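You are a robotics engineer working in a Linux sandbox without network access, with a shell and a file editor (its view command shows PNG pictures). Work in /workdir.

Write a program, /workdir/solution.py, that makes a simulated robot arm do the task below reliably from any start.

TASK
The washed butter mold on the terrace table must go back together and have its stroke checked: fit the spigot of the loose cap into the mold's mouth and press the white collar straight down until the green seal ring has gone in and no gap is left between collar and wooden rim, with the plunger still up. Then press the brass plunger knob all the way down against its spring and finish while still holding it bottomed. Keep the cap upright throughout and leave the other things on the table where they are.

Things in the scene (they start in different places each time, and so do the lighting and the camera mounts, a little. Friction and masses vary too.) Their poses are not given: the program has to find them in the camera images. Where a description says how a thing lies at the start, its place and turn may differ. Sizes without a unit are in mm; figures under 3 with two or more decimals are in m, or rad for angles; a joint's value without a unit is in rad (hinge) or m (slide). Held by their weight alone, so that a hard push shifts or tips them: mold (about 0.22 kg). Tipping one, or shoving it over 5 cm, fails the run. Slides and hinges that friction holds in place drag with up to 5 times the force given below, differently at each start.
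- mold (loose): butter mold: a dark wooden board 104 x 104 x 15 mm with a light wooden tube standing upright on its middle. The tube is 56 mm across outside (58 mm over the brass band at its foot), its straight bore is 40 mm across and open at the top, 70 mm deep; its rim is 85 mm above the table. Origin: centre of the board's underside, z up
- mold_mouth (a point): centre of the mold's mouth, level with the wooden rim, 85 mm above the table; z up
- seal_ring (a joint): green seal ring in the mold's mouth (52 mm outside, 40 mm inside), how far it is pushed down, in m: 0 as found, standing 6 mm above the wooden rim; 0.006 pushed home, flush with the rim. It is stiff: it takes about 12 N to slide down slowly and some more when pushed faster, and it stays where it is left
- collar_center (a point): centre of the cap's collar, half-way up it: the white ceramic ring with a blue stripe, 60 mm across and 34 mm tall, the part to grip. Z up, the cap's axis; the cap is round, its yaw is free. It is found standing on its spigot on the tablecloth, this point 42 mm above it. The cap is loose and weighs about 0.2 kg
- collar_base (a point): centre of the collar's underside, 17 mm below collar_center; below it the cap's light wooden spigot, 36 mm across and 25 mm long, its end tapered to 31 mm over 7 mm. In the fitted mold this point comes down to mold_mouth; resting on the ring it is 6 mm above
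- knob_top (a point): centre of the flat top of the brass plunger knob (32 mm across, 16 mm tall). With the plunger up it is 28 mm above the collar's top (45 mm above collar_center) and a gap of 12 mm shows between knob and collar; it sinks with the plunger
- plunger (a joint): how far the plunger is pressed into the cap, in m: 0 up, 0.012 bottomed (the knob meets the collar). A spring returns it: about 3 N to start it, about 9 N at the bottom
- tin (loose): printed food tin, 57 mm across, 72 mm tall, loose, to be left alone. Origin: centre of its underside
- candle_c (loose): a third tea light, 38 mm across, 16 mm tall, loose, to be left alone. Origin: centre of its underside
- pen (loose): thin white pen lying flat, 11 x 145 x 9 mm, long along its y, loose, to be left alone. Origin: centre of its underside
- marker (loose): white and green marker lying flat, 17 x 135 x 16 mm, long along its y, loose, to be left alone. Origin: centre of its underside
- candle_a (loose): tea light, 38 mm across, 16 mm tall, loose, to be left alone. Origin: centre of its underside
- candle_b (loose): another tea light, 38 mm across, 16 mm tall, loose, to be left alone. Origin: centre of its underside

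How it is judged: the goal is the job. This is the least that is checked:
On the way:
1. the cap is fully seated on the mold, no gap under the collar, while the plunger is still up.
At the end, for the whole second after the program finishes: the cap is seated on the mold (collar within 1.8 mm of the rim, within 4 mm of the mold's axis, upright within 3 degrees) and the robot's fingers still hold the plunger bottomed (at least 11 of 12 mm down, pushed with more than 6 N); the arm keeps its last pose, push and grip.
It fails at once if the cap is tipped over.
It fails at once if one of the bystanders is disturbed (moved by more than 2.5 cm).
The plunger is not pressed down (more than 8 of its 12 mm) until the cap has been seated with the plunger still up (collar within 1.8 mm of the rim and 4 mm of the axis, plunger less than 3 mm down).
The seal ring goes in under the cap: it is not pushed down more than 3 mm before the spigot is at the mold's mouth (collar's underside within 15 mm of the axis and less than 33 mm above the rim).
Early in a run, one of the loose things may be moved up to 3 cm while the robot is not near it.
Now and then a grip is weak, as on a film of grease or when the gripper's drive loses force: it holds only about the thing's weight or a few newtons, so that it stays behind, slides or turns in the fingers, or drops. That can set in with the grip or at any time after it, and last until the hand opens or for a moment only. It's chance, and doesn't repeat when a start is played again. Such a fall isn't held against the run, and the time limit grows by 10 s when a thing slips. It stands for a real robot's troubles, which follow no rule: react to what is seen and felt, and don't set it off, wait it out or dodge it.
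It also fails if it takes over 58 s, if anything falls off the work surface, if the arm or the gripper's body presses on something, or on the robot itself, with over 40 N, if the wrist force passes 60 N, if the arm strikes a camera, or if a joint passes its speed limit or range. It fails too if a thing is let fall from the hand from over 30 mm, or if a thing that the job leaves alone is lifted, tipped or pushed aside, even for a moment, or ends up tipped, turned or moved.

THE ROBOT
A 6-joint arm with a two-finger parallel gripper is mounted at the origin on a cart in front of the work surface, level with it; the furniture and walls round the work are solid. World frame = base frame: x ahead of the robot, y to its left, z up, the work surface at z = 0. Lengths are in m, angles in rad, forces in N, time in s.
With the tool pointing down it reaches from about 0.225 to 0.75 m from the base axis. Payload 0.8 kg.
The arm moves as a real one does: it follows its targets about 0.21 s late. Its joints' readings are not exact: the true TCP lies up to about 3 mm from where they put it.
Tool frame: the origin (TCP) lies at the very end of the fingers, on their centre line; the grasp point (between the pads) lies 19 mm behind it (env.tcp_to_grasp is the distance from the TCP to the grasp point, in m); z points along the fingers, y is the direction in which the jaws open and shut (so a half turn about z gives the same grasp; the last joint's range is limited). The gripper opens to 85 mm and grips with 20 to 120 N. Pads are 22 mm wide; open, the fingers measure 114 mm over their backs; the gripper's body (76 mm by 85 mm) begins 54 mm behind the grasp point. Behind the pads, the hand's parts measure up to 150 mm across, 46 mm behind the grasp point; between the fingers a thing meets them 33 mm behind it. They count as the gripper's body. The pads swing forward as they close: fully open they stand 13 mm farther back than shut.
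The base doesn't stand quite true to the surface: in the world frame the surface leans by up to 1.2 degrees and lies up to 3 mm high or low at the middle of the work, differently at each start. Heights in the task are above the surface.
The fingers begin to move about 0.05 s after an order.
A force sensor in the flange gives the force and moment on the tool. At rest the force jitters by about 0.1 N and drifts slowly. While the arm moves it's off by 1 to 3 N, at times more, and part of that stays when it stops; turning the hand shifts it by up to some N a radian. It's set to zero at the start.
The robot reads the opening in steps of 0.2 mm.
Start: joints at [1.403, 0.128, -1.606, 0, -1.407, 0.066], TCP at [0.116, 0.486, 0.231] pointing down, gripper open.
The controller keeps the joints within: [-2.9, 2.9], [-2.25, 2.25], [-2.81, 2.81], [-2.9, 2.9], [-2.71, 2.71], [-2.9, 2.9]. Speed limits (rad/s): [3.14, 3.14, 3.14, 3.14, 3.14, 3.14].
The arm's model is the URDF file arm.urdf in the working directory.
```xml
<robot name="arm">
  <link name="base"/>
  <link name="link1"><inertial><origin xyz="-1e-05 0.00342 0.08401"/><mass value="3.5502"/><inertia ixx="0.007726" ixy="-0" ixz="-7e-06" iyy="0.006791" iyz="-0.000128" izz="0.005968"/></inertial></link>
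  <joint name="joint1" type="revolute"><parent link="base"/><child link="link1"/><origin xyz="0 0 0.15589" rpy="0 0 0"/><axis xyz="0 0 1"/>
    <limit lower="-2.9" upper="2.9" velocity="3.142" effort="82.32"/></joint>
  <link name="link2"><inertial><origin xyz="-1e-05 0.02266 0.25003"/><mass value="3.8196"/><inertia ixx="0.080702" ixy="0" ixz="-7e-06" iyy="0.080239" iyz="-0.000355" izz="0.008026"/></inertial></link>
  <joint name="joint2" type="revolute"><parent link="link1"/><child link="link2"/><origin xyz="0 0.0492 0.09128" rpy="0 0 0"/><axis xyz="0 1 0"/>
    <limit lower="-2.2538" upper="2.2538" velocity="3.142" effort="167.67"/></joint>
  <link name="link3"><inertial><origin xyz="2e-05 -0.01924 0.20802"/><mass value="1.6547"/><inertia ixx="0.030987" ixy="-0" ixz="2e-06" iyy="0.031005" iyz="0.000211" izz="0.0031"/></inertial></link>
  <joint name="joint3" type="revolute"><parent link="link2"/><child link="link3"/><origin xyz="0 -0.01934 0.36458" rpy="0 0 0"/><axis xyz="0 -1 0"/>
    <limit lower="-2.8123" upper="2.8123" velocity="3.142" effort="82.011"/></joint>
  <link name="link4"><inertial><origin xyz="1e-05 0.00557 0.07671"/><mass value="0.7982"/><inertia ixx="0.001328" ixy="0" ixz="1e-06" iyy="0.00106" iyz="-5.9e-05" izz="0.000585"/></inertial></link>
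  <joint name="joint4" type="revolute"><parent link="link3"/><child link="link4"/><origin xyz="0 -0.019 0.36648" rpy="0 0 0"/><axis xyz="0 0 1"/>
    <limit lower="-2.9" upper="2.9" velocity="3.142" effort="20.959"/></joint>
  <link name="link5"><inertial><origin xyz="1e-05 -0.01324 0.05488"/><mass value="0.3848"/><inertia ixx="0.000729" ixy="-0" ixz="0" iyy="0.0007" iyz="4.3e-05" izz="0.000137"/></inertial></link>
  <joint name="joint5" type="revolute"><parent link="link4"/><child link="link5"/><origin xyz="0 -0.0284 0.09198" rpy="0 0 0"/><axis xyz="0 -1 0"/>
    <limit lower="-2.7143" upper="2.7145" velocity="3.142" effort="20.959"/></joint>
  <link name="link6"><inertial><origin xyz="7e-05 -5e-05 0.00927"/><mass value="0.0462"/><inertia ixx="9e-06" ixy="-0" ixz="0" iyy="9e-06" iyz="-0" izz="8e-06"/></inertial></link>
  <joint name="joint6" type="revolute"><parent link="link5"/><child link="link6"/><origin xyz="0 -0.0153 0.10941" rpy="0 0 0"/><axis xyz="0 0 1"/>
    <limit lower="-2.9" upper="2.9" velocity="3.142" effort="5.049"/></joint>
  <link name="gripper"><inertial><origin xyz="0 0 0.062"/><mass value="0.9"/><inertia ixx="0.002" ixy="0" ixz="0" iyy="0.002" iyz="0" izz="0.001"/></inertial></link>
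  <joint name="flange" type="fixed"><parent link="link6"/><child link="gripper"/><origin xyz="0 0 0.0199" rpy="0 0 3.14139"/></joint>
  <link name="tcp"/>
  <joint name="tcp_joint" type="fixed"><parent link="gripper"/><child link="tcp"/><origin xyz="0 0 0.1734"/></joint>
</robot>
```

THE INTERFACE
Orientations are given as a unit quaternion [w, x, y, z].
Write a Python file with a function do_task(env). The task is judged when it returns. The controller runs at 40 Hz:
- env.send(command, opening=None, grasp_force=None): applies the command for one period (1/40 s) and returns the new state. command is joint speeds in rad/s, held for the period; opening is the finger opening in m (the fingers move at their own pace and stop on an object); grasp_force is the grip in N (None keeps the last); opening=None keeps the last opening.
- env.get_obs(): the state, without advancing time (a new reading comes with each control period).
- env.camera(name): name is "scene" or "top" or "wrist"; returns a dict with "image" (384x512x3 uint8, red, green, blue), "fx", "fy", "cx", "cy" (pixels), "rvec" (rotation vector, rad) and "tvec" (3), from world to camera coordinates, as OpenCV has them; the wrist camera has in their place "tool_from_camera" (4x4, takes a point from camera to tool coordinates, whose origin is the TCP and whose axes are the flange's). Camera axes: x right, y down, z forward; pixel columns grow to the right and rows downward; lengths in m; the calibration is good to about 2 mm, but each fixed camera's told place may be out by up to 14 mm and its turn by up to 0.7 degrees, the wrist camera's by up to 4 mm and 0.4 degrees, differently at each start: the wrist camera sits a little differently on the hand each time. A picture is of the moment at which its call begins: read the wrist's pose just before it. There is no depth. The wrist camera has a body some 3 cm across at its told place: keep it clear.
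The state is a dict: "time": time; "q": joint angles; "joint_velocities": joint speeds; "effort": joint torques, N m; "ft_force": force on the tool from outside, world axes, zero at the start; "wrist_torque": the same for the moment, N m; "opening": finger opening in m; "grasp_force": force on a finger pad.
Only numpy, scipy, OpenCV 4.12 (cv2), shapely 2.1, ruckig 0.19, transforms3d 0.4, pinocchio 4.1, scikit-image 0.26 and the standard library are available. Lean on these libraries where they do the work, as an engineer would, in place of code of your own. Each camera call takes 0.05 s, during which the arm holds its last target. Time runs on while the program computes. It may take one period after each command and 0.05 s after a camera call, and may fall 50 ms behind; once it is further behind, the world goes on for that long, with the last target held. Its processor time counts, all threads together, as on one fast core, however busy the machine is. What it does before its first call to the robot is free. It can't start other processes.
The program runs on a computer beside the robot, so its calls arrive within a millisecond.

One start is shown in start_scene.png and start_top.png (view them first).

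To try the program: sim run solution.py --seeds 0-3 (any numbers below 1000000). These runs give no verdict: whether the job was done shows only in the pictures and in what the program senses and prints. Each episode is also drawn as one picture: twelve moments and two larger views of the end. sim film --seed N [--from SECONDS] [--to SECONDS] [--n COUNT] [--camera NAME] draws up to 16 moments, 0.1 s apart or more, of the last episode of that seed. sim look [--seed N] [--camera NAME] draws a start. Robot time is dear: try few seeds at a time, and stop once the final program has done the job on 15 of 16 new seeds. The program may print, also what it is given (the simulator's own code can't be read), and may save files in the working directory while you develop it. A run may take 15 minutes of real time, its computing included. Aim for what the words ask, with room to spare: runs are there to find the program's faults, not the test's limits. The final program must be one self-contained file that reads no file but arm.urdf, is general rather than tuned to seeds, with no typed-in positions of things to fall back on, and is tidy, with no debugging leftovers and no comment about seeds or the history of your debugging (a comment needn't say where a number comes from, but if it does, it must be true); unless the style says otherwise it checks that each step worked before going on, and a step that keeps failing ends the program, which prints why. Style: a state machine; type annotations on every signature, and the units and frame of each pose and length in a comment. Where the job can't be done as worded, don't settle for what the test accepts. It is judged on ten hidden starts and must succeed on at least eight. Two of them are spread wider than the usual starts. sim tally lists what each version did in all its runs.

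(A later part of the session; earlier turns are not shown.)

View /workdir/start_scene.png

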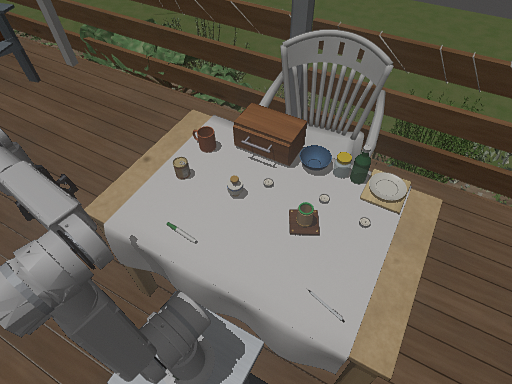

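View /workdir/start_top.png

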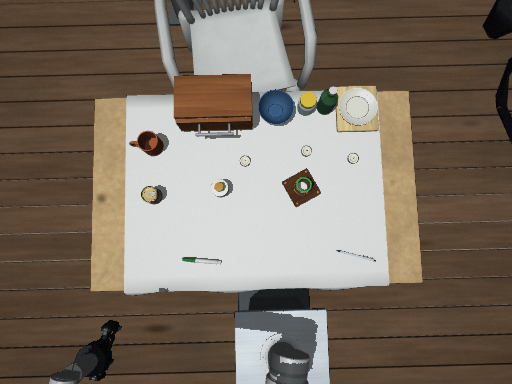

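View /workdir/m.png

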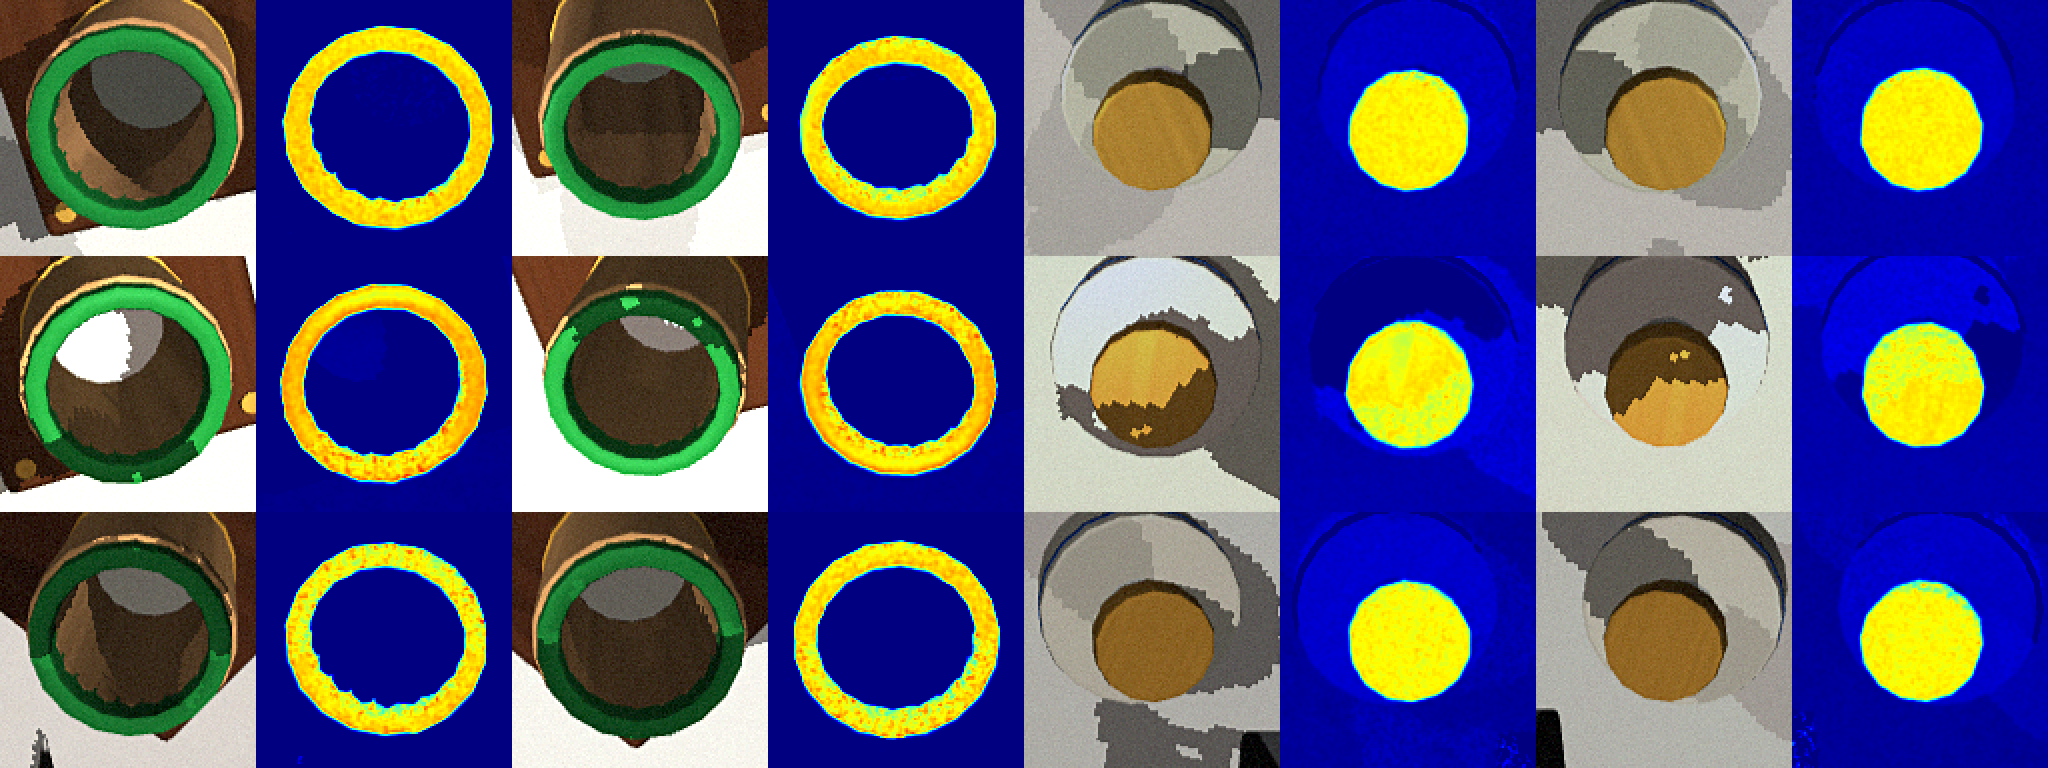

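```bash
cd /workdir; cat > dev/fit.py <<'E'
import pickle,glob,cv2,numpy as np
from scipy.optimize import least_squares
from scipy.spatial.transform import Rotation as Ro
from skimage.measure import find_contours
np.set_printoptions(precision=2,suppress=True,linewidth=150)
def cont(s):
    im=cv2.GaussianBlur(s['image'].astype('f4'),(0,0),0.6); R,G,B=im.transpose(2,0,1); S=R+G+B+12
    F=(G-np.maximum(R,B))/S if s['k']=='mold' else (np.minimum(R,G*1.3)-B)/S
    cs=[c for c in find_contours(F,0.14) if 130<len(c)]
    cs=[c for c in cs if np.hypot(*(c.mean(0)-[200,256]))<85]
    c=max(cs,key=lambda c:np.ptp(c[:,0]))
    return np.c_[(c[:,1]-s['cx'])/s['fx'],(c[:,0]-s['cy'])/s['fy'],np.ones(len(c))]
def sil(C,rays,p,r,h):
    d=rays@C[:3,:3].T; d=d[:,:2]/-d[:,2:]; o=C[:2,3]-p[:2]
    t=np.clip(-(d@o)/(d*d).sum(1),C[2,3]-p[2],C[2,3]-p[2]+h)
    return np.linalg.norm(o+d*t[:,None],axis=1)-r
for f in sorted(glob.glob('data/p1_*')):
    top,rec,c,m=pickle.load(open(f,'rb')); rays=[cont(s) for s in rec]
    def res(x,split=False):
        D=np.eye(4); D[:3,:3]=Ro.from_rotvec(x[3:6]).as_matrix(); out=[]
        for s,r in zip(rec,rays):
            E=s['tool_from_camera']@D; E[:3,3]+=x[:3]; o=6 if s['k']=='mold' else 11
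            out.append(sil(s['T']@E,r,x[o:o+3],x[o+3],x[o+4])*1e3)
        if split: return out
        return np.r_[np.concatenate(out)/3,x[:3]/0.002,x[3:6]/0.004]
    x=least_squares(res,np.r_[np.zeros(6),m[:2],.091,.026,.006,c[:2],.087,.016,.016],x_scale=1e-3).x
    print(f,rec[0]['fx'],rec[0]['cx'],rec[0]['cy'],rec[0]['tool_from_camera'][:3,3]*1e3);print(x[:6]*1e3,x[6:11]*1e3,x[11:]*1e3); o=res(x,True); print(np.array([[a.mean(),a.std()] for a in o]).T)
E
python dev/fit.py
```

```text
data/p1_462_576.pkl 383.8848474181204 259.5828325743253 188.74499404606647 [  72.95    2.77 -143.93]
[-69.26  -2.37  -0.03  28.49  12.15   3.32] [ 570.1  -243.43   14.59    8.41 -251.23] [  462.88    47.22 16147.55     0.63 15884.52]
[[-0.96  0.73  0.29 -0.28  0.04 -0.05 -0.02  0.04]
 [ 1.59  0.94  0.85  0.85  0.31  0.28  0.24  0.29]]
data/p1_489_438.pkl 383.8848474181204 259.5828325743253 188.74499404606647 [  72.95    2.78 -143.92]
[-70.35  -2.52   0.02  33.34  -9.28  -2.88] [  438.69  -228.14 -8815.24     7.87 -9083.6 ] [   487.81    280.82 -31133.57      6.18 -31401.18]
[[-0.89  0.77  0.05 -0.15 -0.26  0.31  0.18 -0.3 ]
 [ 1.47  0.62  0.56  0.54  2.84  0.45  0.39  0.41]]
data/p1_495_447.pkl 383.8848474181204 259.5828325743253 188.74499404606647 [  72.94    2.78 -143.92]
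[ 1.13  1.73 -0.    2.47  0.55 -0.33] [ 432.36 -128.75   93.04   25.9     4.52] [460.37 113.22  85.08  15.74   8.62]
[[-0.05  0.09  0.02 -0.07 -0.03  0.    0.01  0.01]
 [ 0.18  0.18  0.15  0.16  0.2   0.15  0.16  0.16]]
```

```bash
cd /workdir; sed -i 's|x\[3:6\]/0.004\]|x[3:6]/0.004,(x[[9,10,14,15]]-[.026,.005,.016,.009])/0.002]|; s|x_scale=1e-3).x|x_scale=1e-3,bounds=([-.01]*6+[0,-1,.07,.02,.001,0,-1,.07,.01,.001],[.01]*6+[1,1,.11,.03,.02,1,1,.11,.02,.02])).x|' dev/fit.py; python dev/fit.py
```

```text
data/p1_462_576.pkl 383.8848474181204 259.5828325743253 188.74499404606647 [  72.95    2.77 -143.93]
[ 1.03  1.28 -0.    0.07  3.88  0.78] [ 570.62 -213.61   94.83   25.54    4.28] [472.02  52.51  90.44  15.49   8.24]
[[ 0.04  0.03  0.04 -0.11  0.   -0.01  0.03 -0.03]
 [ 0.21  0.18  0.16  0.14  0.17  0.14  0.14  0.15]]
data/p1_489_438.pkl 383.8848474181204 259.5828325743253 188.74499404606647 [  72.95    2.78 -143.92]
[-1.88 -0.15  0.   -0.49 -0.44 -0.1 ] [ 467.06 -213.81   89.5    25.73    5.2 ] [498.83 266.68  92.88  15.63   8.83]
[[-0.09 -0.07  0.07  0.08 -0.04 -0.02  0.04  0.01]
 [ 0.19  0.18  0.16  0.15  0.27  0.17  0.15  0.17]]
data/p1_495_447.pkl 383.8848474181204 259.5828325743253 188.74499404606647 [  72.94    2.78 -143.92]
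[ 1.18  1.73 -0.    2.38  0.54 -0.33] [ 432.35 -128.75   93.     25.89    4.67] [460.35 113.21  85.04  15.73   8.73]
[[-0.05  0.09  0.02 -0.07 -0.03  0.    0.01  0.01]
 [ 0.18  0.18  0.15  0.16  0.2   0.15  0.16  0.16]]
```

```bash
cd /workdir; cat > solution.py <<'E'
"""Fit the cap onto the butter mold, seat it by its collar, then hold the plunger bottomed.

Units: m, rad, N, s.  Frames:
  world   the robot's base frame, z up
  tool    origin at the TCP, z along the fingers, y across the jaws, +x toward the wrist camera
  camera  x right, y down, z forward
A "pose" is [x, y, z, yaw]: the TCP in the world frame, the tool pointing straight down and its
x axis turned by yaw from the world's x axis.
"""
from __future__ import annotations

from dataclasses import dataclass
from enum import Enum, auto
from typing import Any, Callable

import cv2
import numpy as np
import pinocchio as pin
import ruckig
from scipy.optimize import least_squares
from scipy.spatial import cKDTree
from skimage.measure import find_contours

Array = np.ndarray

# The parts (lengths in m, along the cap's or the mold's axis).
KNOB_HEIGHT = 0.087        # knob top above the spigot's end, plunger up
KNOB_ABOVE_COLLAR = 0.045  # knob top above the collar's centre, plunger up
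SPIGOT_LENGTH = 0.025
RING_HEIGHT = 0.091        # top of the seal ring above the table, as found
RING_TRAVEL = 0.006
PLUNGER_TRAVEL = 0.012
COLLAR_WIDTH = 0.060

# The hand (m, N).
OPEN = 0.085
GRIP_FORCE = 100.0
GRIP_DEPTH = KNOB_ABOVE_COLLAR + 0.007  # TCP below the knob top while gripping the collar

# The arm.
PERIOD = 1 / 40            # s
JOINT_SPEED = 2.6          # rad/s, ceiling on any command
REACH = (0.225, 0.75)      # m from the base axis
FAST, CARRY, SLOW = 0.35, 0.20, 0.08  # m/s
TRAVEL_Z = 0.19            # m, world: TCP height that clears the loose things and the fitted cap
CLOSE_LOOK = 0.040         # m: TCP above a thing for a close picture


class Failure(Exception):
    """The job cannot go on; the message says why."""


# ---------------------------------------------------------------------------------------- arm


class Arm:
    """Straight-line motion of the downward-pointing tool, the fingers and the force sensor."""

    def __init__(self, env: Any) -> None:
        self.env = env
        self.model = pin.buildModelFromUrdf("arm.urdf")
        self.data = self.model.createData()
        self.tcp_frame = self.model.getFrameId("tcp")
        self.obs = env.get_obs()
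        self.q_target = np.array(self.obs["q"], float)  # rad
        start = self.forward(self.q_target)
        self.pose = np.r_[start[:3, 3], np.arctan2(start[1, 0], start[0, 0])]  # target pose
        self.force_zero = 0.0  # N, world z

    def forward(self, q: Array) -> Array:
        """world_from_tool (4x4, m) at joint angles q (rad)."""
        pin.framesForwardKinematics(self.model, self.data, np.asarray(q, float))
        return self.data.oMf[self.tcp_frame].homogeneous.copy()

    def inverse(self, pose: Array) -> Array:
        """Joint angles (rad) for a pose close to the present target."""
        c, s = np.cos(pose[3]), np.sin(pose[3])
        turn = np.array([[c, s, 0], [s, -c, 0], [0, 0, -1.0]])
        q = self.q_target.copy()
        for _ in range(2):
            now = self.forward(q)
            error = np.r_[pose[:3] - now[:3, 3], pin.log3(turn @ now[:3, :3].T)]
            jacobian = pin.computeFrameJacobian(
                self.model, self.data, q, self.tcp_frame, pin.LOCAL_WORLD_ALIGNED)
            q += np.linalg.solve(jacobian, error)
        return q

    def tcp(self) -> Array:
        """Measured TCP position (m, world)."""
        return self.forward(self.obs["q"])[:3, 3]

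    def load(self) -> float:
        """Upward force on the tool (N) since the last tare."""
        return float(self.obs["ft_force"][2]) - self.force_zero

    def tare(self) -> None:
        """Take the present vertical force as zero."""
        readings = []
        for _ in range(5):
            self.wait(PERIOD)
            readings.append(self.obs["ft_force"][2])
        self.force_zero = float(np.mean(readings))

    def wait(self, seconds: float) -> None:
        for _ in range(round(seconds / PERIOD)):
            self.obs = self.env.send(np.zeros(6))

    def settle(self) -> None:
        """Wait until the arm has caught up with its target."""
        for _ in range(40):
            self.wait(PERIOD)
            if (np.abs(self.obs["joint_velocities"]).max() < 0.012
                    and np.abs(self.obs["q"] - self.q_target).max() < 0.005):
                return

    def step(self, pose: Array) -> None:
        """Advance the target to a nearby pose: in one period, or more if a joint needs them."""
        q = self.inverse(pose)
        if np.any(np.abs(q) > self.model.upperPositionLimit - 0.05):
            raise Failure(f"pose {pose.round(3)} is out of the arm's range")
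        periods = int(np.abs(q - self.q_target).max() / (JOINT_SPEED * PERIOD)) + 1
        for _ in range(periods):
            self.obs = self.env.send((q - self.q_target) / (periods * PERIOD))
        self.q_target, self.pose = q, pose.copy()

    def move(self, position: Array, yaw: float | None = None, speed: float = FAST,
             settle: bool = True, stop: Callable[[], bool] | None = None) -> bool:
        """Go straight to position (m, world) and yaw (rad); False if stop() ended the move."""
        goal = np.r_[position, self.pose[3] if yaw is None else yaw]
        planner, request = ruckig.Ruckig(4), ruckig.InputParameter(4)
        path = ruckig.Trajectory(4)
        request.current_position, request.target_position = list(self.pose), list(goal)
        request.max_velocity = [speed] * 3 + [2.0]
        request.max_acceleration = [4 * speed] * 3 + [7.0]
        request.max_jerk = [40 * speed] * 3 + [60.0]
        request.synchronization = ruckig.Synchronization.Phase
        planner.calculate(request, path)
        for t in np.arange(PERIOD, path.duration + PERIOD, PERIOD):
            self.step(np.array(path.at_time(min(t, path.duration))[0]))
            if stop is not None and stop():
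                return False
        if settle:
            self.settle()
        return stop is None or not stop()

    def move_z(self, z: float, speed: float = FAST, settle: bool = True,
               stop: Callable[[], bool] | None = None) -> bool:
        """Go straight up or down to height z (m, world)."""
        return self.move(np.r_[self.pose[:2], z], None, speed, settle, stop)

    def fingers(self, opening: float) -> None:
        """Order an opening (m) and wait until the fingers have stopped."""
        self.obs = self.env.send(np.zeros(6), opening=opening, grasp_force=GRIP_FORCE)
        seen = []
        while len(seen) < 50 and (len(seen) < 7 or np.ptp(seen[-4:]) > 0.0003):
            self.wait(PERIOD)
            seen.append(self.obs["opening"])

    def picture(self) -> Picture:
        """A wrist camera picture with the hand's place at that moment."""
        self.obs = self.env.get_obs()
        world_from_tool = self.forward(self.obs["q"])
        return Picture(self.env.camera("wrist"), world_from_tool)


# ------------------------------------------------------------------------------------- vision


def brassiness(rgb: Array) -> Array:
    return np.minimum(rgb[..., 0], 1.3 * rgb[..., 1]) - rgb[..., 2]


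def greenness(rgb: Array) -> Array:
    return rgb[..., 1] - np.maximum(rgb[..., 0], rgb[..., 2])


@dataclass(frozen=True)
class Disc:
    """A coloured upright cylinder as it shows in pictures; its place is its top's centre."""

    colour: Callable[[Array], Array]
    radius: float  # m
    side: float    # m, height of the side that adds to its outline


KNOB = Disc(brassiness, 0.0157, 0.0086)
RING = Disc(greenness, 0.0258, 0.0047)


@dataclass
class Picture:
    shot: dict
    world_from_tool: Array  # 4x4, m


@dataclass
class Sighting:
    disc: Disc
    picture: Picture
    rays: Array   # n x 3, camera frame: directions to the disc's outline
    place: Array  # m, world


class TableMap:
    """The top camera's picture, projected onto the level of the knob and the ring."""

    CELL = 0.003  # m

    def __init__(self, shot: dict) -> None:
        self.origin = np.array([0.10, -0.66])  # m, world x and y of the first cell
        self.xy = self.origin + np.moveaxis(np.mgrid[:250, :440], 0, -1) * self.CELL  # m, world
        level = np.full(self.xy.shape[:2], (KNOB_HEIGHT + RING_HEIGHT) / 2)
        turn = cv2.Rodrigues(np.array(shot["rvec"], float))[0]
        seen = np.dstack([self.xy, level]) @ turn.T + shot["tvec"]  # m, camera
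        pixels = seen[..., :2] / seen[..., 2:] * [shot["fx"], shot["fy"]] + [shot["cx"], shot["cy"]]
        rgb = cv2.remap(shot["image"], pixels.astype(np.float32), None, cv2.INTER_LINEAR)
        radius = np.linalg.norm(self.xy, axis=2)
        self.reachable = (radius > REACH[0]) & (radius < REACH[1])
        bright = rgb[self.reachable]
        bright = bright[bright[:, 2] >= np.median(bright[:, 2])]
        self.rgb = (rgb / np.median(bright, axis=0)).astype(np.float32)  # the cloth becomes 1, 1, 1

    def sector_means(self, value: Array, inner: float, outer: float, count: int) -> Array:
        """Means of value over the sectors of an annulus (radii in m) round every cell."""
        half = int(outer / self.CELL) + 1
        x, y = np.mgrid[-half:half + 1, -half:half + 1] * self.CELL
        annulus = (np.hypot(x, y) >= inner) & (np.hypot(x, y) <= outer)
        sector = (np.arctan2(y, x) / (2 * np.pi) % 1 * count).astype(int)
        masks = [(annulus & (sector == i)).astype(np.float32) for i in range(count)]
        return np.array([cv2.filter2D(value, -1, mask / mask.sum()) for mask in masks])

    def best(self, score: Array, least: float) -> Array | None:
        """World x, y (m) of the best score within reach, if it is at least `least`."""
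        cell = np.unravel_index(np.argmax(score * self.reachable), score.shape)
        return self.xy[cell] if score[cell] >= least else None

    def cap(self) -> Array | None:
        """World x, y (m) of a yellow dot with nothing yellow round it."""
        yellow = np.minimum(self.rgb[..., 0], self.rgb[..., 1]) - self.rgb[..., 2]
        dot = self.sector_means(yellow, 0.0, 0.013, 4).min(axis=0)
        surround = self.sector_means(yellow, 0.021, 0.028, 6).max(axis=0)
        return self.best(dot - np.maximum(surround, 0), 0.11)

    def mold(self) -> Array | None:
        """World x, y (m) of a green ring with no green inside or outside it."""
        red, green, blue = np.moveaxis(self.rgb, -1, 0)
        value = np.maximum(green - (red + blue) / 2, 0) * (green > red)
        ring = np.sort(self.sector_means(value, 0.019, 0.027, 8), axis=0)[1]
        rest = self.sector_means(value, 0.0, 0.012, 1) + self.sector_means(value, 0.032, 0.040, 1)
        return self.best(ring - rest[0], 0.04)

    def free_yaw(self, xy: Array) -> float:
        """Tool yaw (rad) that keeps the open hand clear of the coloured things round xy (m, world)."""
        coloured = np.ptp(self.rgb, axis=2) / (self.rgb.max(axis=2) + 0.1) > 0.25
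        coloured &= np.linalg.norm(self.xy - xy, axis=2) > 0.045
        things = cKDTree(self.xy[cv2.medianBlur(coloured.astype(np.uint8), 5) > 0])
        twists = np.radians(np.arange(-90, 91, 10))
        scores = []
        for twist in twists:
            yaw = azimuth(xy) + twist
            hand = xy + np.outer([-0.06, -0.04, 0.04, 0.06], heading(yaw + np.pi / 2))
            scores.append(min(things.query(hand)[0].min(), 0.07) - 0.004 * abs(twist))
        return float(azimuth(xy) + twists[np.argmax(scores)])


def azimuth(point: Array) -> float:
    """Bearing (rad) of a world point from the base axis."""
    return float(np.arctan2(point[1], point[0]))


def heading(yaw: float) -> Array:
    """Horizontal unit vector (world x, y) at yaw (rad)."""
    return np.array([np.cos(yaw), np.sin(yaw)])


def outline_error(disc: Disc, world_from_camera: Array, rays: Array, place: Array) -> Array:
    """By how much (m) each ray (camera frame) misses the outline of a disc at place (m, world)."""
    direction = rays @ world_from_camera[:3, :3].T
    slope = direction[:, :2] / -direction[:, 2:]
    offset = world_from_camera[:3, 3] - place
    drop = np.clip(-(slope @ offset[:2]) / ((slope ** 2).sum(axis=1) + 1e-12),
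                   offset[2], offset[2] + disc.side)
    return np.linalg.norm(offset[:2] + slope * drop[:, None], axis=1) - disc.radius


class WristEye:
    """Finds discs in wrist pictures and corrects the camera's told mount from several of them."""

    NOISE = 0.0005  # m, of an outline point

    def __init__(self) -> None:
        self.mount_error = np.zeros(5)  # tool x, y shift (m), then a turn (rad, camera frame)

    def world_from_camera(self, picture: Picture, mount_error: Array | None = None) -> Array:
        """The camera's place (4x4, m) when the picture was taken."""
        error = self.mount_error if mount_error is None else mount_error
        mount = np.array(picture.shot["tool_from_camera"], float)
        mount[:2, 3] += error[:2]
        mount[:3, :3] = mount[:3, :3] @ pin.exp3(error[2:])
        return picture.world_from_tool @ mount

    def find(self, disc: Disc, picture: Picture, guess: Array, within: float,
             height_doubt: float = 0.004) -> Sighting | None:
        """Look for a disc `within` (m) of guess (m, world), whose z is good to height_doubt (m)."""
        rgb = cv2.GaussianBlur(picture.shot["image"].astype(np.float32), (0, 0), 0.6)
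        chroma = disc.colour(rgb) / (rgb.sum(axis=2) + 12)
        for level in (0.14, 0.09, 0.21, 0.05):
            sighting = self.fit(disc, picture, find_contours(chroma, level), guess, within,
                                height_doubt)
            if sighting is not None:
                return sighting
        return None

    def fit(self, disc: Disc, picture: Picture, contours: list[Array], guess: Array,
            within: float, height_doubt: float) -> Sighting | None:
        """Let the contours (pixel rows, columns) vote for a centre, then fit the outline there."""
        shot, camera = picture.shot, self.world_from_camera(picture)
        rays, points, votes = [], [], []  # camera frame; m, world x and y; the same
        for contour in (c for c in contours if len(c) > 80):
            ray = np.c_[(contour[:, 1] - shot["cx"]) / shot["fx"],
                        (contour[:, 0] - shot["cy"]) / shot["fy"], np.ones(len(contour))]
            direction = ray @ camera[:3, :3].T
            xy = camera[:2, 3] + direction[:, :2] / direction[:, 2:] * (guess[2] - camera[2, 3])
            along = np.roll(xy, -10, axis=0) - np.roll(xy, 10, axis=0)
            inward = along[:, ::-1] * [1, -1] / (np.linalg.norm(along, axis=1)[:, None] + 1e-9)
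            rays.append(ray[::3])
            points.append(xy[::3])
            votes.append((xy + disc.radius * inward)[::3])
        if not rays:
            return None
        rays, points, votes = np.vstack(rays), np.vstack(points), np.vstack(votes)
        near = votes[np.linalg.norm(votes - guess[:2], axis=1) < within]
        if len(near) < 20:
            return None
        centre = near[np.argmax(cKDTree(near).query_ball_point(near, 0.005, return_length=True))]
        chosen = np.linalg.norm(votes - centre, axis=1) < 0.008

        def residuals(place: Array) -> Array:
            return np.r_[outline_error(disc, camera, rays[chosen], place) / self.NOISE,
                         (place[2] - guess[2]) / height_doubt]

        place = np.r_[centre, guess[2]]
        for _ in range(2):
            place = least_squares(residuals, place, loss="soft_l1", x_scale=1e-3, max_nfev=25).x
            chosen = np.abs(outline_error(disc, camera, rays, place)) < 1.5 * self.NOISE
            if chosen.sum() < 20:
                return None
        spokes = points[chosen] - centre
        sectors = np.unique(np.floor(np.arctan2(spokes[:, 1], spokes[:, 0]) / np.radians(15)))
        if len(sectors) < 13 or abs(place[2] - guess[2]) > 0.008 + 2 * height_doubt:
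            return None
        return Sighting(disc, picture, rays[chosen], place)

    def calibrate(self, sightings: list[Sighting]) -> tuple[Array, float]:
        """Fit the mount and one disc's place (m, world) to its sightings; also the misfit (m)."""

        def outline(x: Array) -> Array:
            return np.concatenate([
                outline_error(s.disc, self.world_from_camera(s.picture, x[:5]), s.rays, x[5:8])
                for s in sightings]) - x[8]

        def residuals(x: Array) -> Array:
            return np.r_[outline(x) / self.NOISE, x[:2] / 0.0025, x[2:5] / 0.004, x[8] / 0.0002]

        start = np.r_[self.mount_error, sightings[-1].place, 0.0]
        x = least_squares(residuals, start, x_scale=1e-3, max_nfev=20).x
        self.mount_error = x[:5]
        return x[5:8], float(np.std(outline(x)))


# ---------------------------------------------------------------------------------------- job
E
cat > dev/t1.py <<'E'
import sys,pickle,glob,time; sys.path.insert(0,'.')
from solution import *
np.set_printoptions(precision=2,suppress=True,linewidth=150)
for f in sorted(glob.glob('data/p1_*')):
    top,rec,c,m=pickle.load(open(f,'rb')); t=time.process_time(); tm=TableMap(top); print(tm.cap(),tm.mold(),tm.free_yaw(tm.cap())-azimuth(c),time.process_time()-t)
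    eye=WristEye(); S=[]
    for s in rec:
        t=time.process_time()
        g=np.r_[m[:2],.091] if s['k']=='mold' else np.r_[c[:2],.087]
        r=eye.find(RING if s['k']=='mold' else KNOB,Picture(s,s['T']),g,0.08); S.append(r)
        print(s['k'],r and (r.place*1e3,len(r.rays)),round(time.process_time()-t,3))
        if len(S)==4: t=time.process_time(); p,e=eye.calibrate(S); print(p*1e3,e*1e3,eye.mount_error*1e3,time.process_time()-t)
E
OMP_NUM_THREADS=1 python dev/t1.py
```

```text
[0.46 0.05] [ 0.58 -0.24] 0.0019198540452307206 0.16315177699999994
mold (array([ 567.57, -214.04,   92.76]), 107) 0.012
mold (array([ 568.05, -214.26,   93.25]), 139) 0.01
mold (array([ 569.72, -210.72,   93.13]), 130) 0.01
mold (array([ 573.38, -211.87,   91.9 ]), 127) 0.009
[ 570.64 -213.33   93.18] 0.1678136990641292 [ 2.22  0.62 -2.02  7.37  2.1 ] 0.009942118
cap (array([471.88,  52.96,  86.96]), 64) 0.009
cap (array([472.14,  53.01,  87.69]), 81) 0.009
cap (array([471.94,  52.59,  88.14]), 84) 0.009
cap (array([472.28,  52.14,  87.52]), 82) 0.01
[0.49 0.27] [ 0.44 -0.22] 0.6967652412276837 0.14301944099999997
mold (array([ 468.08, -212.43,   88.18]), 106) 0.012
mold (array([ 468.18, -212.35,   88.59]), 137) 0.01
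mold (array([ 468.73, -214.9 ,   89.55]), 139) 0.01
mold (array([ 465.82, -215.71,   89.81]), 131) 0.01
[ 466.86 -213.87   90.51] 0.18262478212869784 [-2.81 -0.38  1.75  0.71  0.25] 0.009251857000000197
cap (array([498.26, 267.17,  91.11]), 66) 0.01
cap (array([498.51, 267.46,  91.75]), 87) 0.01
cap (array([498.42, 266.48,  92.59]), 85) 0.012
cap (array([499.21, 266.1 ,  92.31]), 83) 0.01
[0.5  0.12] [ 0.45 -0.13] -0.004273723956402714 0.1389486769999999
mold (array([ 430.04, -129.87,   93.52]), 105) 0.01
mold (array([ 430.45, -129.28,   94.47]), 133) 0.011
mold (array([ 431.67, -126.58,   94.04]), 131) 0.01
mold (array([ 434.57, -127.78,   93.34]), 135) 0.009
[ 432.46 -128.72   93.87] 0.16970103987555768 [0.14 1.43 5.5  2.   0.28] 0.008694455999999962
cap (array([460.1, 113.3,  85.2]), 63) 0.011
cap (array([460.44, 113.44,  85.44]), 82) 0.01
cap (array([460.38, 113.29,  85.43]), 77) 0.011
cap (array([460.6 , 113.09,  85.46]), 83) 0.013
```

```bash
cd /workdir; cp solution.py dev/head.py; cat > dev/p2.py <<'E'
exec(open('dev/head.py').read().replace("from __future__ import annotations","").replace("-> Picture:","-> 'Picture':"))
import pickle
def do_task(env):
    np.set_printoptions(precision=2,suppress=True,linewidth=150)
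    tm=TableMap(env.camera('top')); c=np.r_[tm.cap(),.087]; m=np.r_[tm.mold(),.091]; yaw=tm.free_yaw(c[:2])
    arm=Arm(env); eye=WristEye(); S=[]; pics=[]; log=[]
    T=lambda *a: print(round(arm.obs['time'],2),*a)
    def pic(): p=arm.picture(); pics.append(p.shot['image']); return p
    sg=np.sign(azimuth(c)-azimuth(m))
    for tw,off,z in ((1.57,0,.1),(1.57,-.06,.04),(-1.57,.02,.04)):
        y=azimuth(m)+tw
        arm.move(m+np.r_[heading(y)*off,z],y); s=eye.find(RING,pic(),m,.08); S.append(s); m=s.place; T(m*1e3)
    m,e=eye.calibrate(S); T(m*1e3,e,eye.mount_error*1e3)
    arm.move(c+[0,0,.09],yaw); c=eye.find(KNOB,pic(),c,.08).place; T(c*1e3)
    arm.move(c+[0,0,.02],yaw); c=eye.find(KNOB,pic(),c,.02).place; T(c*1e3)
    arm.move(c+[0,0,.01],yaw,settle=False); arm.move_z(c[2]-GRIP_DEPTH,SLOW); T(arm.obs['ft_force'])
    def hand(tag=''):
        p=pic(); W=p.world_from_tool; s=eye.find(KNOB,p,(W@[0,0,-GRIP_DEPTH,1])[:3],.02,.01)
        T('hand',tag,s and ((np.linalg.inv(W)@np.r_[s.place,1])[:3]*1e3,len(s.rays)),arm.obs['opening'],arm.obs['grasp_force'],arm.obs['ft_force']); return p
    hand('open'); arm.fingers(0.); hand('grip'); arm.move_z(arm.pose[2]+.012,SLOW); hand('lift')
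    zc=m[2]+.062-GRIP_DEPTH
    arm.move_z(zc+.045,CARRY,settle=False); y=yaw-azimuth(c)+azimuth(m)
    arm.move(np.r_[m[:2]-.065*heading(y),zc+.045],y,CARRY); p=hand('hover'); s=eye.find(RING,p,m,.05); T(s and s.place*1e3)
    arm.move(np.r_[m[:2],zc+.04],y,CARRY); arm.tare(); hand()
    arm.move_z(zc+.004,0.02,stop=lambda:arm.load()>6); hand('in')
    def push(goal,zmin,vmax,gain,tmax,tag):
        for i in range(int(tmax*40)):
            p=arm.pose.copy(); p[2]=max(zmin,p[2]-np.clip(gain*(goal-arm.load()),-vmax,vmax)*PERIOD); arm.step(p)
            log.append([tag,arm.obs['time'],(arm.pose[2]-zc)*1e3,(arm.tcp()[2]-zc)*1e3,arm.load(),*arm.obs['ft_force'][:2],arm.obs['opening']*1e3])
    push(40,zc-.012,.004,.00012,6,0); hand('seated'); arm.move_z(arm.tcp()[2]+.001,.02); hand('relax')
    arm.fingers(OPEN); hand('open'); arm.move_z(m[2]+.056+.015,CARRY); s=eye.find(KNOB,pic(),m+[0,0,.056],.02); T('knob',(s.place-m)*1e3)
    arm.fingers(0.); pic(); arm.move_z(m[2]+.056+.006,SLOW); arm.tare(); push(20,m[2]+.036,.006,.0004,6,1); pic()
    pickle.dump((pics,np.array(log)),open(f'data/p2_{int(c[0]*1e3)}.pkl','wb'))
E
sim run dev/p2.py --seeds 0-1; cat > dev/pl.py <<'E'
import pickle,glob,cv2,numpy as np
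np.set_printoptions(precision=2,suppress=True,linewidth=150,threshold=100000)
for i,f in enumerate(sorted(glob.glob('data/p2_*'))):
    P,L=pickle.load(open(f,'rb')); print(L[::7]); I=[p[...,::-1] for p in P]; I=[I[k] for k in (1,2,5,6,8,11,14,16)]
    cv2.imwrite(f'm{i}.png',np.vstack([np.hstack(I[:4]),np.hstack(I[4:])]))
E
python dev/pl.py
```

View /workdir/m0.png

```text
seed 0: ran (36.76 s, 0.08 s of it while the program computed)
  peaks (forces smoothed over 0.04 s; joint_speed as a share of its limit): {'wrist_N': 27.42, 'joint_speed': 0.64}
  printed:
    2.88 [ 501.39 -185.17   90.69]
    3.86 [ 502.26 -184.69   91.24]
    6.38 [ 500.78 -179.01   91.71]
    6.38 [ 501.16 -182.07   92.94] 0.0001634292541962661 [ 1.52 -2.51  2.36  4.36 -5.28]
    8.48 [563.55 233.4   89.64]
    9.46 [564.35 233.38  91.6 ]
    11.13 [ 7.79 -6.9  -0.64]
    11.13 hand open (array([  0.13,   0.26, -51.83]), 120) 0.08544 0.0 [ 7.79 -6.9  -0.64]
    11.53 hand grip (array([  0.09,   0.63, -51.43]), 123) 0.05688 106.1266452394193 [ 8.33 -6.87  5.12]
    12.31 hand lift (array([  0.11,   0.62, -51.39]), 123) 0.05688 106.39796275776462 [ 7.42 -5.8  -2.83]
    15.83 hand hover (array([  0.05,   0.61, -51.3 ]), 121) 0.05688 106.40501421585213 [  8.62 -13.68  -2.81]
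    15.83 [ 501.11 -181.72   91.04]
    17.06 hand  (array([  0.06,   0.61, -51.3 ]), 121) 0.05688 106.40692433807999 [  8.48 -14.53  -2.61]
    19.36 hand in (array([  0.09,   0.62, -51.37]), 121) 0.05688 106.40711161773652 [  7.67 -14.58  -3.57]
    25.41 hand seated (array([  0.48,   0.67, -51.51]), 122) 0.05688 109.72057718317956 [  0.7  -11.38  26.13]
    26.33 hand relax (array([  0.14,   0.63, -51.4 ]), 121) 0.05688 106.66506374138407 [  8.91 -15.18  -0.71]
    26.73 hand open (array([  0.57,   1.09, -50.62]), 128) 0.08496000000000001 0.0 [  8.01 -15.06  -0.71]
    27.81 knob [-0.48 -0.84 53.7 ]
seed 1: ran (35.53 s, 0.07 s of it while the program computed)
  peaks (forces smoothed over 0.04 s; joint_speed as a share of its limit): {'wrist_N': 35.37, 'joint_speed': 0.63}
  printed:
    2.1 [530.75 216.38  88.8 ]
    3.1 [530.43 218.24  89.78]
    5.62 [532.66 223.63  90.51]
    5.62 [531.61 220.24  93.16] 0.0001683545168988515 [ 0.69  1.34  2.8   3.36 -3.18]
    7.55 [ 503.97 -196.25   83.19]
    8.55 [ 505.2  -195.57   87.01]
    10.22 [-10.07   1.95   0.36]
    10.22 hand open (array([  0.57,  -0.02, -52.03]), 127) 0.08544 0.0 [-10.07   1.95   0.36]
    10.62 hand grip (array([  0.73,  -0.15, -51.69]), 129) 0.05688 105.25643665459938 [-9.96  2.63  6.3 ]
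    11.4 hand lift (array([  1.95,  -0.07, -42.01]), 138) 0.0588 12.82706713071093 [-10.3    2.14  -1.53]
    14.88 hand hover (array([  1.68,  -0.06, -39.29]), 135) 0.0552 105.79309669736404 [-6.01 -0.87 -2.44]
    14.88 [530.98 220.35  89.74]
    16.1 hand  (array([  1.72,  -0.06, -39.32]), 136) 0.0552 105.7937487995332 [-7.13 -1.25 -2.37]
    18.0 hand in (array([  1.84,  -0.01, -39.41]), 135) 0.0552 106.87716875747356 [-7.9  -0.91  7.35]
    24.05 hand seated (array([  2.07,   0.1 , -39.53]), 135) 0.0552 110.10318257884137 [-15.26  -4.87  34.28]
    25.12 hand relax (array([  1.66,  -0.04, -39.29]), 135) 0.0552 106.05063939312885 [-4.92 -0.71 -0.26]
    25.55 hand open (array([  2.54,   0.48, -38.51]), 134) 0.08496000000000001 0.0 [-5.66 -0.77 -0.39]
    26.57 knob [ 1.71  0.28 53.06]
seed 0 drawn, picture: /workdir/pics/film_6_0.png
seed 1 drawn, picture: /workdir/pics/film_6_1.png
2 run
[[  0.    18.07   6.43  11.03  12.6   -9.56  -1.44  55.2 ]
 [  0.    18.25   5.86  10.01  13.7  -10.14  -2.86  55.2 ]
 [  0.    18.43   5.31   9.11  13.53 -10.76  -2.58  55.2 ]
 [  0.    18.6    4.75   8.48  13.14 -10.9   -2.55  55.2 ]
 [  0.    18.77   4.18   7.99  12.91  -9.94  -2.66  55.2 ]
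 [  0.    18.95   3.62   7.46  12.87  -9.49  -2.91  55.2 ]
 [  0.    19.12   3.05   6.88  12.79 -10.21  -3.39  55.2 ]
 [  0.    19.3    2.49   6.33  12.98  -9.81  -2.98  55.2 ]
 [  0.    19.48   1.93   5.75  12.95  -9.56  -2.83  55.2 ]
 [  0.    19.65   1.36   5.18  13.53 -10.    -2.8   55.2 ]
 [  0.    19.82   0.83   5.15  16.35 -11.27  -3.39  55.2 ]
 [  0.    20.     0.34   5.11  17.81 -10.99  -3.1   55.2 ]
 [  0.    20.18  -0.11   5.07  19.71 -11.65  -3.24  55.2 ]
 [  0.    20.35  -0.52   5.05  20.82 -11.69  -3.72  55.2 ]
 [  0.    20.52  -0.91   5.03  22.42 -11.91  -3.69  55.2 ]
 [  0.    20.7   -1.27   5.02  24.22 -12.3   -4.13  55.2 ]
 [  0.    20.88  -1.59   5.    25.04 -12.98  -4.68  55.2 ]
 [  0.    21.05  -1.89   4.97  26.52 -13.02  -4.58  55.2 ]
 [  0.    21.23  -2.17   4.96  27.19 -13.2   -4.84  55.2 ]
 [  0.    21.4   -2.42   4.95  28.45 -13.38  -4.58  55.2 ]
 [  0.    21.57  -2.65   4.94  29.53 -13.8   -4.71  55.2 ]
 [  0.    21.75  -2.87   4.93  30.5  -13.79  -4.73  55.2 ]
 [  0.    21.93  -3.06   4.92  31.01 -14.13  -4.97  55.2 ]
 [  0.    22.1   -3.24   4.9   31.89 -14.15  -4.74  55.2 ]
 [  0.    22.27  -3.4    4.9   32.72 -14.06  -5.12  55.2 ]
 [  0.    22.45  -3.56   4.89  32.96 -14.47  -4.98  55.2 ]
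 [  0.    22.62  -3.69   4.89  33.84 -15.    -5.06  55.2 ]
 [  0.    22.8   -3.82   4.88  34.3  -14.91  -4.74  55.2 ]
 [  0.    22.98  -3.93   4.88  34.6  -14.79  -4.95  55.2 ]
 [  0.    23.15  -4.04   4.86  35.54 -15.31  -4.79  55.2 ]
 [  0.    23.32  -4.13   4.85  35.58 -15.21  -4.8   55.2 ]
 [  0.    23.5   -4.22   4.85  36.07 -15.29  -4.65  55.2 ]
 [  0.    23.68  -4.29   4.87  36.45 -15.27  -4.85  55.2 ]
 [  0.    23.85  -4.37   4.85  36.71 -14.92  -5.02  55.2 ]
 [  0.    24.02  -4.44   4.84  36.8  -14.97  -4.68  55.2 ]
 [  1.    28.32  51.1   52.33  -0.17  -5.28  -1.21   0.  ]
 [  1.    28.5   50.05  51.46   0.21  -5.31  -1.27   0.  ]
 [  1.    28.68  49.    50.41  -0.39  -5.84  -1.28   0.  ]
 [  1.    28.85  47.95  49.36  -0.56  -5.83  -1.09   0.  ]
 [  1.    29.02  46.9   48.31  -0.25  -5.43  -0.38   0.  ]
 [  1.    29.2   45.85  47.28  -0.34  -5.51  -0.46   0.  ]
 [  1.    29.38  44.8   46.21   0.1   -6.16  -0.17   0.  ]
 [  1.    29.55  43.75  45.16   0.25  -5.74  -0.46   0.  ]
 [  1.    29.73  42.7   44.11   0.19  -5.93  -0.88   0.  ]
 [  1.    29.9   41.65  43.67   2.52  -6.89  -1.42   0.  ]
 [  1.    30.07  40.6   42.37   3.95  -7.15  -1.54   0.  ]
 [  1.    30.25  39.55  41.22   4.07  -7.54  -0.54   0.  ]
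 [  1.    30.43  38.5   40.13   4.25  -6.6   -0.75   0.  ]
 [  1.    30.6   37.45  39.08   4.78  -6.92  -0.28   0.  ]
 [  1.    30.77  36.41  38.03   5.23  -8.05  -0.37   0.  ]
 [  1.    30.95  35.39  37.08   5.57  -7.4   -0.99   0.  ]
 [  1.    31.12  34.39  36.16   5.95  -7.79  -1.23   0.  ]
 [  1.    31.3   33.44  35.26   6.76  -8.19  -1.62   0.  ]
 [  1.    31.48  32.52  34.39   7.19  -8.36  -1.53   0.  ]
 [  1.    31.65  31.63  33.53   7.71  -9.2   -1.41   0.  ]
 [  1.    31.82  30.76  32.72   7.89  -9.62  -1.37   0.  ]
 [  1.    32.    29.91  31.92   9.47  -9.68  -1.27   0.  ]
 [  1.    32.17  29.22  31.88  11.23  -9.98  -1.43   0.  ]
 [  1.    32.35  28.69  31.81  13.91 -10.65  -1.6    0.  ]
 [  1.    32.52  28.31  31.78  15.73 -10.81  -1.64   0.  ]
 [  1.    32.7   28.04  31.75  17.09 -11.51  -1.9    0.  ]
 [  1.    32.88  27.85  31.75  18.06 -11.8   -1.9    0.  ]
 [  1.    33.05  27.73  31.74  18.71 -11.63  -2.18   0.  ]
 [  1.    33.23  27.64  31.72  19.07 -12.06  -2.27   0.  ]
 [  1.    33.4   27.58  31.73  19.3  -12.25  -2.27   0.  ]
 [  1.    33.58  27.53  31.72  19.53 -12.12  -2.4    0.  ]
 [  1.    33.75  27.49  31.71  19.29 -12.26  -2.19   0.  ]
 [  1.    33.92  27.46  31.71  19.48 -12.12  -2.07   0.  ]
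 [  1.    34.1   27.44  31.72  19.62 -12.32  -2.14   0.  ]]
[[  0.    19.43   3.9    4.66   0.04   8.09 -14.18  56.88]
 [  0.    19.61   3.2    4.35  -0.12   8.63 -13.85  56.88]
 [  0.    19.78   2.5    3.69   0.54   8.76 -14.03  56.88]
 [  0.    19.96   1.8    2.98   0.78   8.36 -14.19  56.88]
 [  0.    20.13   1.1    2.27   0.68   8.41 -13.95  56.88]
 [  0.    20.31   0.4    1.57   0.29   8.32 -13.89  56.88]
 [  0.    20.48  -0.3    0.86   0.2    8.81 -14.55  56.88]
 [  0.    20.66  -1.     0.18  -0.18   9.09 -14.5   56.88]
 [  0.    20.83  -1.7   -0.13   3.8    8.21 -14.14  56.88]
 [  0.    21.01  -2.4   -0.22   7.62   7.04 -13.52  56.88]
 [  0.    21.18  -3.04  -0.27  11.79   6.3  -13.31  56.88]
 [  0.    21.36  -3.62  -0.51  12.89   6.06 -13.31  56.88]
 [  0.    21.53  -4.2   -1.09  12.41   5.92 -12.76  56.88]
 [  0.    21.71  -4.78  -1.69  11.73   6.19 -13.05  56.88]
 [  0.    21.88  -5.37  -2.27  12.69   6.38 -12.96  56.88]
 [  0.    22.06  -5.95  -2.87  12.51   6.2  -12.74  56.88]
 [  0.    22.23  -6.53  -3.45  12.46   5.85 -12.72  56.88]
 [  0.    22.41  -7.11  -4.02  12.25   6.5  -12.48  56.88]
 [  0.    22.58  -7.69  -4.62  12.28   6.37 -12.59  56.88]
 [  0.    22.76  -8.28  -5.21  12.26   6.13 -12.55  56.88]
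 [  0.    22.93  -8.86  -5.79  12.17   6.32 -11.95  56.88]
 [  0.    23.11  -9.43  -6.19  14.58   5.99 -12.81  56.88]
 [  0.    23.28  -9.95  -6.22  17.1    4.48 -12.58  56.88]
 [  0.    23.46 -10.41  -6.24  19.78   3.51 -12.22  56.88]
 [  0.    23.63 -10.81  -6.26  21.82   2.54 -12.19  56.88]
 [  0.    23.81 -11.18  -6.28  23.94   1.42 -11.71  56.88]
 [  0.    23.98 -11.5   -6.29  25.73   0.64 -11.53  56.88]
 [  0.    24.16 -11.79  -6.3   26.84   1.61 -11.85  56.88]
 [  0.    24.33 -12.    -6.31  28.14   1.47 -12.02  56.88]
 [  0.    24.51 -12.    -6.32  29.08   0.86 -11.96  56.88]
 [  0.    24.68 -12.    -6.32  28.98   0.82 -11.55  56.88]
 [  0.    24.86 -12.    -6.32  29.     1.07 -11.57  56.88]
 [  0.    25.03 -12.    -6.31  29.09   0.82 -11.41  56.88]
 [  0.    25.21 -12.    -6.31  29.26   0.75 -11.46  56.88]
 [  0.    25.38 -12.    -6.31  28.73   0.79 -11.64  56.88]
 [  1.    29.56  51.1   52.48  -0.39   8.13 -14.4    0.  ]
 [  1.    29.73  50.05  51.62  -0.33   8.57 -14.33   0.  ]
 [  1.    29.91  49.    50.57  -0.59   8.45 -13.81   0.  ]
 [  1.    30.08  47.95  49.53   0.03   8.7  -14.57   0.  ]
 [  1.    30.26  46.9   48.47   0.16   8.55 -13.74   0.  ]
 [  1.    30.43  45.85  47.42   0.06   8.98 -14.99   0.  ]
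 [  1.    30.61  44.8   46.37   0.21   8.96 -14.6    0.  ]
 [  1.    30.78  43.75  45.33   0.67   8.71 -13.88   0.  ]
 [  1.    30.96  42.7   44.27   1.57   8.05 -14.75   0.  ]
 [  1.    31.13  41.65  43.76   3.61   7.56 -14.32   0.  ]
 [  1.    31.31  40.6   42.48   3.3    8.45 -13.72   0.  ]
 [  1.    31.48  39.55  41.36   4.41   7.59 -13.81   0.  ]
 [  1.    31.66  38.5   40.29   4.62   7.46 -13.64   0.  ]
 [  1.    31.83  37.46  39.21   5.24   7.7  -13.25   0.  ]
 [  1.    32.01  36.43  38.19   5.84   7.39 -13.22   0.  ]
 [  1.    32.18  35.46  37.25   6.36   7.59 -13.56   0.  ]
 [  1.    32.36  34.49  36.36   6.55   7.2  -12.96   0.  ]
 [  1.    32.53  33.56  35.46   6.41   6.98 -13.02   0.  ]
 [  1.    32.71  32.64  34.6    7.27   6.78 -13.     0.  ]
 [  1.    32.88  31.79  33.75   8.04   6.28 -13.05   0.  ]
 [  1.    33.06  30.96  32.98   8.53   5.73 -12.62   0.  ]
 [  1.    33.23  30.17  32.21   9.01   6.43 -12.5    0.  ]
 [  1.    33.41  29.53  32.13  12.29   5.65 -12.62   0.  ]
 [  1.    33.58  29.06  32.08  14.32   4.57 -12.27   0.  ]
 [  1.    33.76  28.72  32.05  15.91   4.33 -11.96   0.  ]
 [  1.    33.93  28.47  32.05  17.07   3.85 -12.18   0.  ]
 [  1.    34.11  28.32  32.01  18.52   3.6  -11.78   0.  ]
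 [  1.    34.28  28.23  32.01  19.19   3.64 -11.89   0.  ]
 [  1.    34.46  28.16  31.99  19.3    3.81 -12.11   0.  ]
 [  1.    34.63  28.11  32.01  19.54   3.64 -12.     0.  ]
 [  1.    34.81  28.09  32.    19.66   3.95 -12.03   0.  ]
 [  1.    34.98  28.08  31.98  19.79   3.75 -11.96   0.  ]
 [  1.    35.16  28.06  31.99  19.82   3.86 -12.22   0.  ]
 [  1.    35.33  28.05  31.98  19.83   3.42 -11.96   0.  ]]
```

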